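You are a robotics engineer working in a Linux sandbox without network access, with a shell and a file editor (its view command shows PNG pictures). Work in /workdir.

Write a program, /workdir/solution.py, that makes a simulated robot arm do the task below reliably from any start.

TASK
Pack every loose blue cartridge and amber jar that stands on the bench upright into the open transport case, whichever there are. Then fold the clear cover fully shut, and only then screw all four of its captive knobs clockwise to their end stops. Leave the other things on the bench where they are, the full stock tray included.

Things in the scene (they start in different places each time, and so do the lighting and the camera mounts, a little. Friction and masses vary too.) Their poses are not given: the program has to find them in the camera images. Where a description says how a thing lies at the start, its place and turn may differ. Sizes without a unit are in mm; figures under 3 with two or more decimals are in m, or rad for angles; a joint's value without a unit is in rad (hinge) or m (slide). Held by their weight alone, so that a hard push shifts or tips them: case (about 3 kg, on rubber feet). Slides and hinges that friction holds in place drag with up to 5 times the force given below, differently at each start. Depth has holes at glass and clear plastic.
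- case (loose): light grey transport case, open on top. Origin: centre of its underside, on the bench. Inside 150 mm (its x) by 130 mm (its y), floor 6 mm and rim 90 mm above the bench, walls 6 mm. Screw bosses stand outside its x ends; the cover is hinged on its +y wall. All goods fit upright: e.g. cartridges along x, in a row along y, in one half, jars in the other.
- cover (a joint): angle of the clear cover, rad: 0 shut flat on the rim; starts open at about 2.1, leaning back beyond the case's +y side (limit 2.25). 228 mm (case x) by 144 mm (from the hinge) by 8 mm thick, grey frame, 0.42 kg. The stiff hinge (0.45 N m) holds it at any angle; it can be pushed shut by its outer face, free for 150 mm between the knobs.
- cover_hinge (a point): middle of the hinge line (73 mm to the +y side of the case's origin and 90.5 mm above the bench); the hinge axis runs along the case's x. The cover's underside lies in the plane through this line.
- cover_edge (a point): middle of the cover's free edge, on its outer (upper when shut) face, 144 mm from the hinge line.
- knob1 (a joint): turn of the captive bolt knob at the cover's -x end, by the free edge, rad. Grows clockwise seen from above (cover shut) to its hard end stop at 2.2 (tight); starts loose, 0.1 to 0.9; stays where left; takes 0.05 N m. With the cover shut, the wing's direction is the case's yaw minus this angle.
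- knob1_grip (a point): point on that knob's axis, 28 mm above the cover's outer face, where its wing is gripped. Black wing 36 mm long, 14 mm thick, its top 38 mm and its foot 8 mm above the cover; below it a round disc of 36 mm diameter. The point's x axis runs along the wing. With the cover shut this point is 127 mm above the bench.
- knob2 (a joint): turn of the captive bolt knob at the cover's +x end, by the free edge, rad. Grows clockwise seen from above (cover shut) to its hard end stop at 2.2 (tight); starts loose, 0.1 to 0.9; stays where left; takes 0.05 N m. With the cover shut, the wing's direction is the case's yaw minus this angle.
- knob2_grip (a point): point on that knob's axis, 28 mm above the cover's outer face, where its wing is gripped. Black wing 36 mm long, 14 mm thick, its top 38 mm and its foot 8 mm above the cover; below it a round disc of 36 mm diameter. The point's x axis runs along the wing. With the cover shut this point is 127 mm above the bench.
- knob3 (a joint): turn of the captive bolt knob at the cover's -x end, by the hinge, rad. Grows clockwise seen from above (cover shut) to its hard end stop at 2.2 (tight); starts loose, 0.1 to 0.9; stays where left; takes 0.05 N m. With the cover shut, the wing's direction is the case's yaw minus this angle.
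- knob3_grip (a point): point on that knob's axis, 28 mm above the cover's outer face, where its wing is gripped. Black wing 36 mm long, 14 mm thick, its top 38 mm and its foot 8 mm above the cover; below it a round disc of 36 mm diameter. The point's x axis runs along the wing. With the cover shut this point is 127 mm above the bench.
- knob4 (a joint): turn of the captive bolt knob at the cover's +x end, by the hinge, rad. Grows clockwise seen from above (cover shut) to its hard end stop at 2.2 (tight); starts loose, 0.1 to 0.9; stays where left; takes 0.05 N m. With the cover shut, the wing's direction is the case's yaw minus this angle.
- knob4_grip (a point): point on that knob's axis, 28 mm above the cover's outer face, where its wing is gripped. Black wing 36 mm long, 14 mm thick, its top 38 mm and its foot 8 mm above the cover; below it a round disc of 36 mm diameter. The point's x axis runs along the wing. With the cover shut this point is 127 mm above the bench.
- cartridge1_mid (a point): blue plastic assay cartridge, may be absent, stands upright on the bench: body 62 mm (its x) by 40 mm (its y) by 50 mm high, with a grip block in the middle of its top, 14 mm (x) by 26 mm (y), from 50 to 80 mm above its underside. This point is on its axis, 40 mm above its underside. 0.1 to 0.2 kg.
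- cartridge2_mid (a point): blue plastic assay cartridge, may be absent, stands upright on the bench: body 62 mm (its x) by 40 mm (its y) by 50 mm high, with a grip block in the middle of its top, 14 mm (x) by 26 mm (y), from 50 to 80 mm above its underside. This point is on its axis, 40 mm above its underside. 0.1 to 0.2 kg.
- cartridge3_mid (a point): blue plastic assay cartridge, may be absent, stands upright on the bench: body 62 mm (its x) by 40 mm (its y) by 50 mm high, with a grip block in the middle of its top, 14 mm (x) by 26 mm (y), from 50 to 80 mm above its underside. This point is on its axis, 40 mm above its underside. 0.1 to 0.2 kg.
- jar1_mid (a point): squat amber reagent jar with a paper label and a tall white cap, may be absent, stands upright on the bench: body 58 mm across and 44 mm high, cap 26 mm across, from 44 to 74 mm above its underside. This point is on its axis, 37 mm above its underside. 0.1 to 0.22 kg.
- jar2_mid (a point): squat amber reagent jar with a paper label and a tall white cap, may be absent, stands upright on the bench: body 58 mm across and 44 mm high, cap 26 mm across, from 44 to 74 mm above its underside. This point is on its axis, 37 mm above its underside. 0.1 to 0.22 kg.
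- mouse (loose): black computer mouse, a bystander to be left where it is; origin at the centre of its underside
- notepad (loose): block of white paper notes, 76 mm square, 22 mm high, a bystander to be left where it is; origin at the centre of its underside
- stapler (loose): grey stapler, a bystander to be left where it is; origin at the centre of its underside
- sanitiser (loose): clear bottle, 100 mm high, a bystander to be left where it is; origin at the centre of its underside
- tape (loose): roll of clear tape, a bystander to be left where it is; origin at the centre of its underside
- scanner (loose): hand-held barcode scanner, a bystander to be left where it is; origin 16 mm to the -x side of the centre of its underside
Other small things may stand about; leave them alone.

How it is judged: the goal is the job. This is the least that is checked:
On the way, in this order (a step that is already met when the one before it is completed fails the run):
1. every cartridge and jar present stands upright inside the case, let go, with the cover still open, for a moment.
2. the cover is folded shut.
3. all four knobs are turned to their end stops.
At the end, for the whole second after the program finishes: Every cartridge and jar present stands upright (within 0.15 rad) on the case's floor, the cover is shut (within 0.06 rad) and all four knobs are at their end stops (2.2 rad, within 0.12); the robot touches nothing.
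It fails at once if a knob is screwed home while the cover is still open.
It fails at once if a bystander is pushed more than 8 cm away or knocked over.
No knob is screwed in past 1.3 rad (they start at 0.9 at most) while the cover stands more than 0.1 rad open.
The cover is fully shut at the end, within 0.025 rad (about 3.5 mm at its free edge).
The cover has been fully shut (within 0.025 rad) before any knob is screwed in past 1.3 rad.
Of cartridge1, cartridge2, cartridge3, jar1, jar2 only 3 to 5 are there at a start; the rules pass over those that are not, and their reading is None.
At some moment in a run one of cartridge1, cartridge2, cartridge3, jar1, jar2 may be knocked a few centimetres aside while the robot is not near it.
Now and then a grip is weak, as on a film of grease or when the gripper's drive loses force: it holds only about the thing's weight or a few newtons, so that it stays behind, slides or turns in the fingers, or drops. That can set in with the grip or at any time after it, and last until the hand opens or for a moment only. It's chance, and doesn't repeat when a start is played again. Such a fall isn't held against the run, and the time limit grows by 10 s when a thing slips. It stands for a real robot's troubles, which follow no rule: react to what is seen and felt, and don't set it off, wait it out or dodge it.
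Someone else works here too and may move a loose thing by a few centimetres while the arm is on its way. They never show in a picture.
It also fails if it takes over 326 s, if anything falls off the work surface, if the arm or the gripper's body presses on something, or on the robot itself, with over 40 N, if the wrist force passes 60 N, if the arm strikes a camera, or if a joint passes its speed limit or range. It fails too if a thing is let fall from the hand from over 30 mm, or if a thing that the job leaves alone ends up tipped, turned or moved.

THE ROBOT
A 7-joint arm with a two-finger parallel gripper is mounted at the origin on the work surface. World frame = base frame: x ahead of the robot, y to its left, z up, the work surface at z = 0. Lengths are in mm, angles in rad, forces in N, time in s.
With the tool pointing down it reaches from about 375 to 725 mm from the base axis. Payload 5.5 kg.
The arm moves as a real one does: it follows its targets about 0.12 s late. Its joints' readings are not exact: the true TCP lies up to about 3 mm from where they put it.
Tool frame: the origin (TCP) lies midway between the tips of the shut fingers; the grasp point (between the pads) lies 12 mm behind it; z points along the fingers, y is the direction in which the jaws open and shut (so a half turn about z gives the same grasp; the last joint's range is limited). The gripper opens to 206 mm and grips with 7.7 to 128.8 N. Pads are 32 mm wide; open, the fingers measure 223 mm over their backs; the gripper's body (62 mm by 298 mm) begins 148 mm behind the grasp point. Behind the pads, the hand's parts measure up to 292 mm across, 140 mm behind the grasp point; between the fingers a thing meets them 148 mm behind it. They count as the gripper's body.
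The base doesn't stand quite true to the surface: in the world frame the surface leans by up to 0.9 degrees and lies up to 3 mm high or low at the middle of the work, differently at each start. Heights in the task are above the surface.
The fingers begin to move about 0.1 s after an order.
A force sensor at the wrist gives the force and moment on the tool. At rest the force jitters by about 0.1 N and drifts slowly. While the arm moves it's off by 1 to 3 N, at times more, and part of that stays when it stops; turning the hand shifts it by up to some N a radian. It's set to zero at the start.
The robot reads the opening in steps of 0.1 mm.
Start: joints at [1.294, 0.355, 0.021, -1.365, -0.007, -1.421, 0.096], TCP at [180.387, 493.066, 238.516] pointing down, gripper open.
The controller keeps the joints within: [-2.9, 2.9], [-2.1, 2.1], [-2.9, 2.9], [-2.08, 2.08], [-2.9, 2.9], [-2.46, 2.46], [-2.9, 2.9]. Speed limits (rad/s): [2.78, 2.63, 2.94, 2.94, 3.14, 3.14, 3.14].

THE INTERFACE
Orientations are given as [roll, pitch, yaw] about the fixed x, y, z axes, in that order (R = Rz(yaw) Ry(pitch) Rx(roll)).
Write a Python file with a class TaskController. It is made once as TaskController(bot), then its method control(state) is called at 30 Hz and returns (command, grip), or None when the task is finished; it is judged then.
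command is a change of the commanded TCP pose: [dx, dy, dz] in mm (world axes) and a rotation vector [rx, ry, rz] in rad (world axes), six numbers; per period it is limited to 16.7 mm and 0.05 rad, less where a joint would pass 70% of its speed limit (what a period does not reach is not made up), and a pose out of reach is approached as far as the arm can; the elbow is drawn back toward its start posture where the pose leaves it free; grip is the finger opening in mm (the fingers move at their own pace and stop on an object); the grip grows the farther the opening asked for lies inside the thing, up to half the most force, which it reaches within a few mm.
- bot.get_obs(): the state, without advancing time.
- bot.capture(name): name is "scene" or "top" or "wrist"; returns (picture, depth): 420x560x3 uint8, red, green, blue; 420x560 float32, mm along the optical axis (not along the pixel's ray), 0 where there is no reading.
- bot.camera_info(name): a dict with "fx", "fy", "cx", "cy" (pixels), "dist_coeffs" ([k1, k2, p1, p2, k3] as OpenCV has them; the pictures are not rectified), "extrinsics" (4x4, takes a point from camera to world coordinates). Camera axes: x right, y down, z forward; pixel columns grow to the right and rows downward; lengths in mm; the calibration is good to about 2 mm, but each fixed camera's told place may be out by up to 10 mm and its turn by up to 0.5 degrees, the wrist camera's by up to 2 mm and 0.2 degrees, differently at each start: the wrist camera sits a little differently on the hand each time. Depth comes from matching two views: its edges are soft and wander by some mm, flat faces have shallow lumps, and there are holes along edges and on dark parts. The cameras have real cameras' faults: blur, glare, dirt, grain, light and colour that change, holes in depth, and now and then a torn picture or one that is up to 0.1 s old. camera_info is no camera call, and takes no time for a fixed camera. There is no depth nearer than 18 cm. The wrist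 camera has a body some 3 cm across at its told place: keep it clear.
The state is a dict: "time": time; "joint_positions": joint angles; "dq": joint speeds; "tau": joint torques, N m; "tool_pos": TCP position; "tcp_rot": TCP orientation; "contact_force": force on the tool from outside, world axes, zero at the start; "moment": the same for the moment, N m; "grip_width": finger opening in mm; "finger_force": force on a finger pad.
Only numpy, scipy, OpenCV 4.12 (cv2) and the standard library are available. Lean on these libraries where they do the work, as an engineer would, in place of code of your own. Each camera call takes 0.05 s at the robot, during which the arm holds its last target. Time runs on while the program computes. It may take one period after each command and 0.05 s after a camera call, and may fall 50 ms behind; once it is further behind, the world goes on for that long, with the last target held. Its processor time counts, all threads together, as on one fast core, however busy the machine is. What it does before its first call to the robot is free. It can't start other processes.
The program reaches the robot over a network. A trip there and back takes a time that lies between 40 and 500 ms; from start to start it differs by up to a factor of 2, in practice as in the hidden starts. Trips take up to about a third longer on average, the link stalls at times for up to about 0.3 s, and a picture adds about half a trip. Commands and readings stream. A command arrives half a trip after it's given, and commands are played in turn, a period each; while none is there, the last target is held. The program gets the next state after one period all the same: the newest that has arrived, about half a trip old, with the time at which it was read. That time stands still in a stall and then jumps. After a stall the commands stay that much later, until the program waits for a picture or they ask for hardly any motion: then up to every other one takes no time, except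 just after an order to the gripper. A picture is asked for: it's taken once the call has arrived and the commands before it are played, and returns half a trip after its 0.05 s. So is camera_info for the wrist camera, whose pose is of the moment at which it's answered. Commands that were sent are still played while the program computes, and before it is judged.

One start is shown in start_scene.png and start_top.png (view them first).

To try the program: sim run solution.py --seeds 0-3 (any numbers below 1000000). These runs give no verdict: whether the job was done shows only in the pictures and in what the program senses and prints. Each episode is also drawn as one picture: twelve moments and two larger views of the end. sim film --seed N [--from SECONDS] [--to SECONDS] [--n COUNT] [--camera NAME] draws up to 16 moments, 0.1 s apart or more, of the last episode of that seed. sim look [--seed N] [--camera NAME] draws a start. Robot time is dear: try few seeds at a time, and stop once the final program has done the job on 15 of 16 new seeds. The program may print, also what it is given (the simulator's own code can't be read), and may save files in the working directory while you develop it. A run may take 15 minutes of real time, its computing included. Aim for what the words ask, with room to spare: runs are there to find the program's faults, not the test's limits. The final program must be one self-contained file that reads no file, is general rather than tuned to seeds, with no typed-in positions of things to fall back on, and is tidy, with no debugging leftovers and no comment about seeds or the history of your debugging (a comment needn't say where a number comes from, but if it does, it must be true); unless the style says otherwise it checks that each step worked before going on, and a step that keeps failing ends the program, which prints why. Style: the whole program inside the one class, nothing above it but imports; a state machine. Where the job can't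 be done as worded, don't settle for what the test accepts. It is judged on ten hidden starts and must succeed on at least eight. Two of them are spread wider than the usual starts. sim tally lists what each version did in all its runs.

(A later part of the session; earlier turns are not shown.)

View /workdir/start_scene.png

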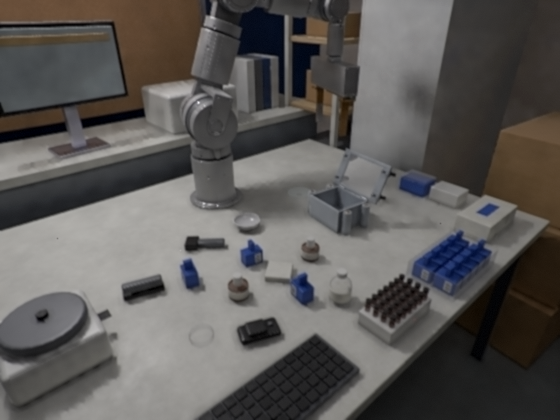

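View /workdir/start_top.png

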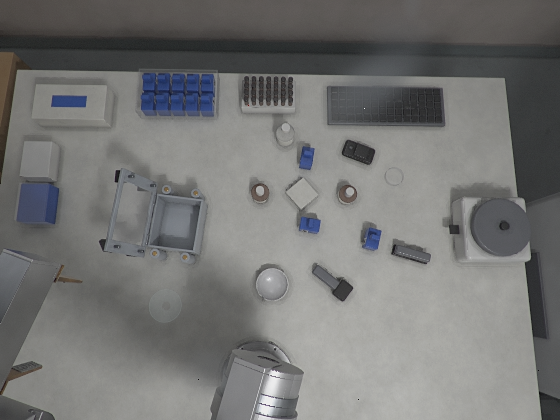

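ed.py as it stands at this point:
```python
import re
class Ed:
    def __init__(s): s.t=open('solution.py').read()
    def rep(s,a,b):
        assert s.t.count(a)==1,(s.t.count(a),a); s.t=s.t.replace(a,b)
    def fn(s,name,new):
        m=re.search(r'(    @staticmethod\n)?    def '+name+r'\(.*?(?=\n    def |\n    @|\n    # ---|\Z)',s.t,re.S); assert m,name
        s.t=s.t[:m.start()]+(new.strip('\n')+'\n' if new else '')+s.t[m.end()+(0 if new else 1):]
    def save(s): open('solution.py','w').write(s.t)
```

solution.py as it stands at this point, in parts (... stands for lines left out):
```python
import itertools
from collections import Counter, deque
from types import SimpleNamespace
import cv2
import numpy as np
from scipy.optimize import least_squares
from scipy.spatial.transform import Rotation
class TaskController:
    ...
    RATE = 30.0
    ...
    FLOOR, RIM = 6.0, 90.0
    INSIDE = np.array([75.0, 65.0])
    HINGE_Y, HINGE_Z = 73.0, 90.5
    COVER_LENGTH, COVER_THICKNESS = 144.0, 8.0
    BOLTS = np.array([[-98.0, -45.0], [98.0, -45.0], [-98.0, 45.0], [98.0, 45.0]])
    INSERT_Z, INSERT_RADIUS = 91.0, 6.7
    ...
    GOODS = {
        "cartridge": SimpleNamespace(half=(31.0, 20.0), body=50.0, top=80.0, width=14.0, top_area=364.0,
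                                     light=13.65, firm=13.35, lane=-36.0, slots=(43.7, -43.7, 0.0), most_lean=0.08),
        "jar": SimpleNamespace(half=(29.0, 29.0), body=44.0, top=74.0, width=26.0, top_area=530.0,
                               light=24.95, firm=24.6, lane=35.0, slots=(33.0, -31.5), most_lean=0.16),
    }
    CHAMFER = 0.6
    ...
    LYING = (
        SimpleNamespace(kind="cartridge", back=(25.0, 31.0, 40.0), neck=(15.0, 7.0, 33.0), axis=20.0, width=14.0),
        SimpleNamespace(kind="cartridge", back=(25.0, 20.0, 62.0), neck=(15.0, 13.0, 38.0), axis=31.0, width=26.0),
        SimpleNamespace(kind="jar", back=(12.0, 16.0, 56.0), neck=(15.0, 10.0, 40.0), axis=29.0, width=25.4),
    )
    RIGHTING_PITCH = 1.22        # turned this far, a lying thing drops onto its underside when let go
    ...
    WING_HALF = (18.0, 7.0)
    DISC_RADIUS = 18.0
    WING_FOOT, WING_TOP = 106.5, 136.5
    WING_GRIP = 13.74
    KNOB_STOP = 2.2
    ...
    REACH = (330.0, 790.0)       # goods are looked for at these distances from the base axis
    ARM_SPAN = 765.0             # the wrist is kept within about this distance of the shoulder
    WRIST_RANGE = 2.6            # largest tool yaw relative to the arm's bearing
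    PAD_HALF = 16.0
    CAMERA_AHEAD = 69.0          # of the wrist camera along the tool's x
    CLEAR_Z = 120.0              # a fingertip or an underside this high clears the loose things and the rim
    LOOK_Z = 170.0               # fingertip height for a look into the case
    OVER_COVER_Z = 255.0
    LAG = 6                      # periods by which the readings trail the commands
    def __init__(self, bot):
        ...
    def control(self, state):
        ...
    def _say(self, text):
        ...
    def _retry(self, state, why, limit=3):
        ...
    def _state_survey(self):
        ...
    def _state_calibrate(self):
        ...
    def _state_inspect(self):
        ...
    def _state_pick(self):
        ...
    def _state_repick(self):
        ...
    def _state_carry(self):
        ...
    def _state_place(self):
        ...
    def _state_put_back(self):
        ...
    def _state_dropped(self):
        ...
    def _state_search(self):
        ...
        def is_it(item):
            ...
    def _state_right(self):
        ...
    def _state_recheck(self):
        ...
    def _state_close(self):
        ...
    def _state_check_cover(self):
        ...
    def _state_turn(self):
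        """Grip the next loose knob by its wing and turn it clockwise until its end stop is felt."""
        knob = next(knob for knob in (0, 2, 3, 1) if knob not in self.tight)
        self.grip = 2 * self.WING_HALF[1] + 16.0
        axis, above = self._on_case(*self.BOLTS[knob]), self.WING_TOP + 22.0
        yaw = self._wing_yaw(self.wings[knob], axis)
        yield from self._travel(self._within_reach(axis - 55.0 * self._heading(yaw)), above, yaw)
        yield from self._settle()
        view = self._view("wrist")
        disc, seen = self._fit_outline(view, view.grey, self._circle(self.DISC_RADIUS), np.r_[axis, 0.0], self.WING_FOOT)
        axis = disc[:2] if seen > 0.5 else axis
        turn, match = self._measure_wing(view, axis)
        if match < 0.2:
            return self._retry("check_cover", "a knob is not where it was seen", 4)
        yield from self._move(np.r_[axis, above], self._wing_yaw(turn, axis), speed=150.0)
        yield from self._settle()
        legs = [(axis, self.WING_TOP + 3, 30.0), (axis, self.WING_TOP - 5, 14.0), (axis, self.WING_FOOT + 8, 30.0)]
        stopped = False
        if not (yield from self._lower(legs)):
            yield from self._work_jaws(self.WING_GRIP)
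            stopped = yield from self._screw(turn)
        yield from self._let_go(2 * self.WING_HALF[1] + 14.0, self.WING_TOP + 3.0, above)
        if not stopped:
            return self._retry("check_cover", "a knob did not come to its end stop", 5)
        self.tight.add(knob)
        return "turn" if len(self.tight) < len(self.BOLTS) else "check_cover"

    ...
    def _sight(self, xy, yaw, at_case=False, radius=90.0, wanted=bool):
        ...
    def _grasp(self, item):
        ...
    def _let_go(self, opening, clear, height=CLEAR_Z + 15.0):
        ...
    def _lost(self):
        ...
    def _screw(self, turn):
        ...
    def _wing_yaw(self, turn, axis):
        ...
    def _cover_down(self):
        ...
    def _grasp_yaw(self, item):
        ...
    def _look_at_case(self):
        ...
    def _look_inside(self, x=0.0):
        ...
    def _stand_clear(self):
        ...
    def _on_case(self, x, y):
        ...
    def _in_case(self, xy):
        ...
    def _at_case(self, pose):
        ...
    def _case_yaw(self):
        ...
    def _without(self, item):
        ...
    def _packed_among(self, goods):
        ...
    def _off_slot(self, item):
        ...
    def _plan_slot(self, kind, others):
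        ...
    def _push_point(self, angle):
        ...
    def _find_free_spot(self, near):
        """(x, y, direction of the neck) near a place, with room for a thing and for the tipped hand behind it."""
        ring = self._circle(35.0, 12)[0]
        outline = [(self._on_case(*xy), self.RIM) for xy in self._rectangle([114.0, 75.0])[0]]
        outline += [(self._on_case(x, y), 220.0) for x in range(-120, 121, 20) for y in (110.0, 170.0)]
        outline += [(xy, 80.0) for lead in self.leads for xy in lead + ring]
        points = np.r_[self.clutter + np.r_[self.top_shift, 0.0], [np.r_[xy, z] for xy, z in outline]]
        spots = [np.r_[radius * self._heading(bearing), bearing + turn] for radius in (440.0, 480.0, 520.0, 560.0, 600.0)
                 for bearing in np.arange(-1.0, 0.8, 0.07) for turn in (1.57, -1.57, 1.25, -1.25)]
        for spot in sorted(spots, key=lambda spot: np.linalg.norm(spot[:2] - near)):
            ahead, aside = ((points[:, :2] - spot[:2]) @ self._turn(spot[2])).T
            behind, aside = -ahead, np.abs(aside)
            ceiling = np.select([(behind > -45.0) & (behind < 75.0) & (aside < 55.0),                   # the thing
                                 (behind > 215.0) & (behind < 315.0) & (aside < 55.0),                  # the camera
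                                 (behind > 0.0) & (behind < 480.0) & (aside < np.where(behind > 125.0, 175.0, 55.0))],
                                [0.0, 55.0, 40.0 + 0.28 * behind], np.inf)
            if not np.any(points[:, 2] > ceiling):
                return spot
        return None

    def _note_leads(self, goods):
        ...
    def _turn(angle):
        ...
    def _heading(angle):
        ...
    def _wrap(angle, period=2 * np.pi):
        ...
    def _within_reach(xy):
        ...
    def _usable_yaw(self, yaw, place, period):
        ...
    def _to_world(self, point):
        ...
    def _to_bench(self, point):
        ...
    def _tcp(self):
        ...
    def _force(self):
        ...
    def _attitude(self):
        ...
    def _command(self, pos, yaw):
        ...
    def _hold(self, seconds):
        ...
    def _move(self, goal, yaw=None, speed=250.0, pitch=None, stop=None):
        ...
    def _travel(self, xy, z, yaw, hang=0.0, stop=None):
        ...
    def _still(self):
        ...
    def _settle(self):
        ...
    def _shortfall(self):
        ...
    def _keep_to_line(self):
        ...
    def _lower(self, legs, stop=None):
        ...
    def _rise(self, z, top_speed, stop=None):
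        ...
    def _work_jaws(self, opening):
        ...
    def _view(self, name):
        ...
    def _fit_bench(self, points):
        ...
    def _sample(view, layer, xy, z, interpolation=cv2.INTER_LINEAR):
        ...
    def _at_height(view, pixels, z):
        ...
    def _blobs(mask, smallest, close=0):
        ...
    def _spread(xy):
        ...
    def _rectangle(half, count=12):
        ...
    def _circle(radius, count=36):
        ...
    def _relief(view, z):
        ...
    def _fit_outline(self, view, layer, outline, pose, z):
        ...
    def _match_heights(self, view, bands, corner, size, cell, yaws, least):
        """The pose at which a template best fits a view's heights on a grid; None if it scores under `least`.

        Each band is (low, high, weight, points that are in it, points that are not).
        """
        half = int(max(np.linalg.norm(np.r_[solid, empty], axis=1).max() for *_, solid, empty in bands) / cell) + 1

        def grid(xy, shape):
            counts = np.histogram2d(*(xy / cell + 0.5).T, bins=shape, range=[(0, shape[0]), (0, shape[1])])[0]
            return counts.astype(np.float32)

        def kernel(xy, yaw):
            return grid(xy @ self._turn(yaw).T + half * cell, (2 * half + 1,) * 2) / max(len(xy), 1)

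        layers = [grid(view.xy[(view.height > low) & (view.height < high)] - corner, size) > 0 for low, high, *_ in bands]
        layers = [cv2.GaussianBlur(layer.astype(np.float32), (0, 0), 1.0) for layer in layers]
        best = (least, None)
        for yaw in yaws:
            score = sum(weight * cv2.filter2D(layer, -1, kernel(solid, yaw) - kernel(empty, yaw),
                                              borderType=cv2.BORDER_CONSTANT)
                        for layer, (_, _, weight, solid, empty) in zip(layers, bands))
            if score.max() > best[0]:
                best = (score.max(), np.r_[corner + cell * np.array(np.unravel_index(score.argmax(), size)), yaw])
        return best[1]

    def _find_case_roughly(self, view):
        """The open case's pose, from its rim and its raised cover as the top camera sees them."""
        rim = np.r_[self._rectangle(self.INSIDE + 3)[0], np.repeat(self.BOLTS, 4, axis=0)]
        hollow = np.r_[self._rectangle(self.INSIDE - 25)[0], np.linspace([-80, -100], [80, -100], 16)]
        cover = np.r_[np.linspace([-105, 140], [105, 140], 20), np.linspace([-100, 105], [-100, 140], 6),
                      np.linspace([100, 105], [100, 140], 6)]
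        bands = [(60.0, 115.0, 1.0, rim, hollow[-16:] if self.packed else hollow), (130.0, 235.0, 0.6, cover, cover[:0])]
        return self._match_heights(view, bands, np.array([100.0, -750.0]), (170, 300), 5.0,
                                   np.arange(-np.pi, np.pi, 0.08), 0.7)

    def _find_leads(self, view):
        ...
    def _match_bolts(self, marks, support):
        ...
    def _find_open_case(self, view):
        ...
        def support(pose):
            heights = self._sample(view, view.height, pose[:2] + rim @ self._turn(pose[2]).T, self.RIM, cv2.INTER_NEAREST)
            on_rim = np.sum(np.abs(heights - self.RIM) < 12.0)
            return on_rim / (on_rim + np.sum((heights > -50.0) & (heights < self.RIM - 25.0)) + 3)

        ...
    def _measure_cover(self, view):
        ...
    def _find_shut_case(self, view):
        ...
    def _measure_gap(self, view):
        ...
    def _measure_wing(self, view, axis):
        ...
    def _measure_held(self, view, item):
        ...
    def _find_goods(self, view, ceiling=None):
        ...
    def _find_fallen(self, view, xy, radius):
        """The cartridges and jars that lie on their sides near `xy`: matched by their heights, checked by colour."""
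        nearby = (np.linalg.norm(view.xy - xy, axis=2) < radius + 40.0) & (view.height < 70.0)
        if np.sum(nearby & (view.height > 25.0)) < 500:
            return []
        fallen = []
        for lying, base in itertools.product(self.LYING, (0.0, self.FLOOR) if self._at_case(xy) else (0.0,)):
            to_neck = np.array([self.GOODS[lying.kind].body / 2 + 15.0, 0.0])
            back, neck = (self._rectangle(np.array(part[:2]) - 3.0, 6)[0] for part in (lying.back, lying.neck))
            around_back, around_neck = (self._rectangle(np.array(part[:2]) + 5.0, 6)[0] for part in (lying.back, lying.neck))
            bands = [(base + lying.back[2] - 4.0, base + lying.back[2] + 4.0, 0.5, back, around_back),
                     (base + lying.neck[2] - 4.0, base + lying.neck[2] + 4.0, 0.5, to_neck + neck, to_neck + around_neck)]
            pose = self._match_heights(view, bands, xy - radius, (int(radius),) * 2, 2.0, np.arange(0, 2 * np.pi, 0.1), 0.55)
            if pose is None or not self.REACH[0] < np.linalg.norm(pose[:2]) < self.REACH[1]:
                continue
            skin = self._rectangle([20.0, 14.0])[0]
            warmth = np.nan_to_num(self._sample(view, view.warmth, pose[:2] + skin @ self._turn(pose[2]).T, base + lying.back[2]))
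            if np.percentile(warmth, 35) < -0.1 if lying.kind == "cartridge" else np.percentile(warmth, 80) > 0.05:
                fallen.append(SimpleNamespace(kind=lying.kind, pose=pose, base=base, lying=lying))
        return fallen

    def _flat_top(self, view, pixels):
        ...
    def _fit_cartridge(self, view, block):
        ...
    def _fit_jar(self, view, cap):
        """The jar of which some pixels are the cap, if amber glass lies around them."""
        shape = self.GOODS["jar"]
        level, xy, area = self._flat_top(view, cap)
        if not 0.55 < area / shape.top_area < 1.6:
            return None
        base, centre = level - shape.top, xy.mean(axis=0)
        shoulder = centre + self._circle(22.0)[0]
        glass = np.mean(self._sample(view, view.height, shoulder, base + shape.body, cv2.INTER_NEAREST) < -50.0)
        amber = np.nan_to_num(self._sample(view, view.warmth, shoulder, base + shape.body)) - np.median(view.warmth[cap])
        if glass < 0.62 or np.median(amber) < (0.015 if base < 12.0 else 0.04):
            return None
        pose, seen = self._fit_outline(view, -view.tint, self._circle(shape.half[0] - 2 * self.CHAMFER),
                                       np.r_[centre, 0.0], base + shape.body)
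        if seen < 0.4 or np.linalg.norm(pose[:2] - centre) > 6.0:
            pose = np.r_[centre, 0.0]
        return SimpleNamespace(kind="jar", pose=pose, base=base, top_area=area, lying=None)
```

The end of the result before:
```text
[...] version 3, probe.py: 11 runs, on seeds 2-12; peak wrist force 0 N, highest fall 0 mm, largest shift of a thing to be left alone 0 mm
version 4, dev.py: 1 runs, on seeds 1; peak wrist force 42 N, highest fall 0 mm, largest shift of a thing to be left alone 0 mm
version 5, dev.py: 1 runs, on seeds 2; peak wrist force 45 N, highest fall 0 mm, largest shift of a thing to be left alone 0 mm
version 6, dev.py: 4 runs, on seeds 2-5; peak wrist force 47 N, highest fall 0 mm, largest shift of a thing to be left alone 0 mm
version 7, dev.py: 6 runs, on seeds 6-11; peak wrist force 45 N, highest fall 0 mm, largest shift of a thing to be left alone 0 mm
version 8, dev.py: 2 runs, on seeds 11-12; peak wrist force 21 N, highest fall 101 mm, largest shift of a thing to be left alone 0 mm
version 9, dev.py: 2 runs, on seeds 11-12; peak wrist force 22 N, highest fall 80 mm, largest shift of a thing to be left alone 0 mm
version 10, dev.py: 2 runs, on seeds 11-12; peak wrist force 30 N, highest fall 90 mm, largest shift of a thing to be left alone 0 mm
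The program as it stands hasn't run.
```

```bash
cd /workdir && cat > e12.py <<'EOF'
from ed import Ed
e=Ed()
e.rep("""        disc, seen = self._fit_outline(view, view.grey, self._circle(self.DISC_RADIUS), np.r_[axis, 0.0], self.WING_FOOT)
        axis = disc[:2] if seen > 0.5 else axis
        turn, match = self._measure_wing(view, axis)
        if match < 0.2:
""","""        disc, seen = self._fit_outline(view, view.grey, self._circle(self.DISC_RADIUS),
                                       np.r_[axis, 0.0], self.WING_FOOT)
        axis = disc[:2] if seen > 0.45 else axis
        turn, match = self._measure_wing(view, axis)
        if match < (0.2 if seen > 0.45 else 0.5):
""")
e.rep("""        spots = [np.r_[radius * self._heading(bearing), bearing + turn] for radius in (440.0, 480.0, 520.0, 560.0, 600.0)
""","""        spots = [np.r_[radius * self._heading(bearing), bearing + turn] for radius in np.arange(440.0, 601.0, 40.0)
""")
e.rep("""        layers = [grid(view.xy[(view.height > low) & (view.height < high)] - corner, size) > 0 for low, high, *_ in bands]
        layers = [cv2.GaussianBlur(layer.astype(np.float32), (0, 0), 1.0) for layer in layers]
""","""        layers = [grid(view.xy[(view.height > low) & (view.height < high)] - corner, size) for low, high, *_ in bands]
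        layers = [cv2.GaussianBlur(np.minimum(layer, 1.0), (0, 0), 1.0) for layer in layers]
""")
e.rep("""        bands = [(60.0, 115.0, 1.0, rim, hollow[-16:] if self.packed else hollow), (130.0, 235.0, 0.6, cover, cover[:0])]
""","""        bands = [(60.0, 115.0, 1.0, rim, hollow[-16:] if self.packed else hollow),
                 (130.0, 235.0, 0.6, cover, cover[:0])]
""")
e.rep("""            heights = self._sample(view, view.height, pose[:2] + rim @ self._turn(pose[2]).T, self.RIM, cv2.INTER_NEAREST)
""","""            xy = pose[:2] + rim @ self._turn(pose[2]).T
            heights = self._sample(view, view.height, xy, self.RIM, cv2.INTER_NEAREST)
""")
e.rep("""            back, neck = (self._rectangle(np.array(part[:2]) - 3.0, 6)[0] for part in (lying.back, lying.neck))
            around_back, around_neck = (self._rectangle(np.array(part[:2]) + 5.0, 6)[0] for part in (lying.back, lying.neck))
            bands = [(base + lying.back[2] - 4.0, base + lying.back[2] + 4.0, 0.5, back, around_back),
                     (base + lying.neck[2] - 4.0, base + lying.neck[2] + 4.0, 0.5, to_neck + neck, to_neck + around_neck)]
            pose = self._match_heights(view, bands, xy - radius, (int(radius),) * 2, 2.0, np.arange(0, 2 * np.pi, 0.1), 0.55)
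""","""            bands = [(base + z - 4.0, base + z + 4.0, 0.5, shift + self._rectangle([x - 3.0, y - 3.0], 6)[0],
                      shift + self._rectangle([x + 5.0, y + 5.0], 6)[0])
                     for (x, y, z), shift in ((lying.back, 0.0), (lying.neck, to_neck))]
            pose = self._match_heights(view, bands, xy - radius, (int(radius),) * 2, 2.0,
                                       np.arange(0, 2 * np.pi, 0.1), 0.55)
""")
e.rep("""            skin = self._rectangle([20.0, 14.0])[0]
            warmth = np.nan_to_num(self._sample(view, view.warmth, pose[:2] + skin @ self._turn(pose[2]).T, base + lying.back[2]))
""","""            skin = pose[:2] + self._rectangle([20.0, 14.0])[0] @ self._turn(pose[2]).T
            warmth = np.nan_to_num(self._sample(view, view.warmth, skin, base + lying.back[2]))
""")
e.rep("""        amber = np.nan_to_num(self._sample(view, view.warmth, shoulder, base + shape.body)) - np.median(view.warmth[cap])
        if glass < 0.62 or np.median(amber) < (0.015 if base < 12.0 else 0.04):
""","""        warmth = np.nan_to_num(self._sample(view, view.warmth, shoulder, base + shape.body))
        if glass < 0.62 or np.median(warmth) - np.median(view.warmth[cap]) < (0.015 if base < 12.0 else 0.04):
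""")
e.save()
EOF
python3 e12.py && awk 'length>120{print FNR": "length}' solution.py; python3 -m pyflakes solution.py 2>&1 | head; python3 -c "
import numpy as np; print(np.minimum(np.zeros(3,np.float32),1.0).dtype)"; time sim run solution.py --seeds 100-103
```

```text
float32
seed 100: ran (193.1 s, 3.59 s of it while the program computed)
  peaks (forces smoothed over 0.04 s; joint_speed as a share of its limit): {'wrist_N': 25.38, 'joint_speed': 0.41}; upsets: ['jar2 knocked at 8.7 s']
  printed:
    [191.3 s] done: 5 things packed, cover shut, all knobs at their stops
seed 101: ran (199.57 s, 2.63 s of it while the program computed)
  peaks (forces smoothed over 0.04 s; joint_speed as a share of its limit): {'wrist_N': 27.74, 'joint_speed': 0.4}; upsets: ['cartridge2 knocked at 32.5 s']
  printed:
    [197.8 s] done: 5 things packed, cover shut, all knobs at their stops
seed 102: ran (195.28 s, 2.53 s of it while the program computed)
  peaks (forces smoothed over 0.04 s; joint_speed as a share of its limit): {'wrist_N': 27.11, 'joint_speed': 0.44}; upsets: ['cartridge1 was moved 26 mm at 10.0 s', 'cartridge3 knocked at 11.6 s']
  printed:
    [193.5 s] done: 5 things packed, cover shut, all knobs at their stops
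seed 103: ran (196.92 s, 3.17 s of it while the program computed)
  peaks (forces smoothed over 0.04 s; joint_speed as a share of its limit): {'wrist_N': 29.85, 'joint_speed': 0.4}; upsets: ['cartridge1 was moved 18 mm at 11.5 s', 'cartridge3 knocked at 25.0 s']
  printed:
    [ 90.5 s] something is still on the bench; trying again
    [195.0 s] done: 4 things packed, cover shut, all knobs at their stops
seed 100 drawn, picture: /workdir/pics/film_35_100.png
seed 101 drawn, picture: /workdir/pics/film_35_101.png
seed 102 drawn, picture: /workdir/pics/film_35_102.png
seed 103 drawn, picture: /workdir/pics/film_35_103.png
4 run

real	5m6.747s
user	0m0.048s
sys	0m0.017s
```

View /workdir/pics/film_35_100.png

View /workdir/pics/film_35_101.png

View /workdir/pics/film_35_102.png

View /workdir/pics/film_35_103.png

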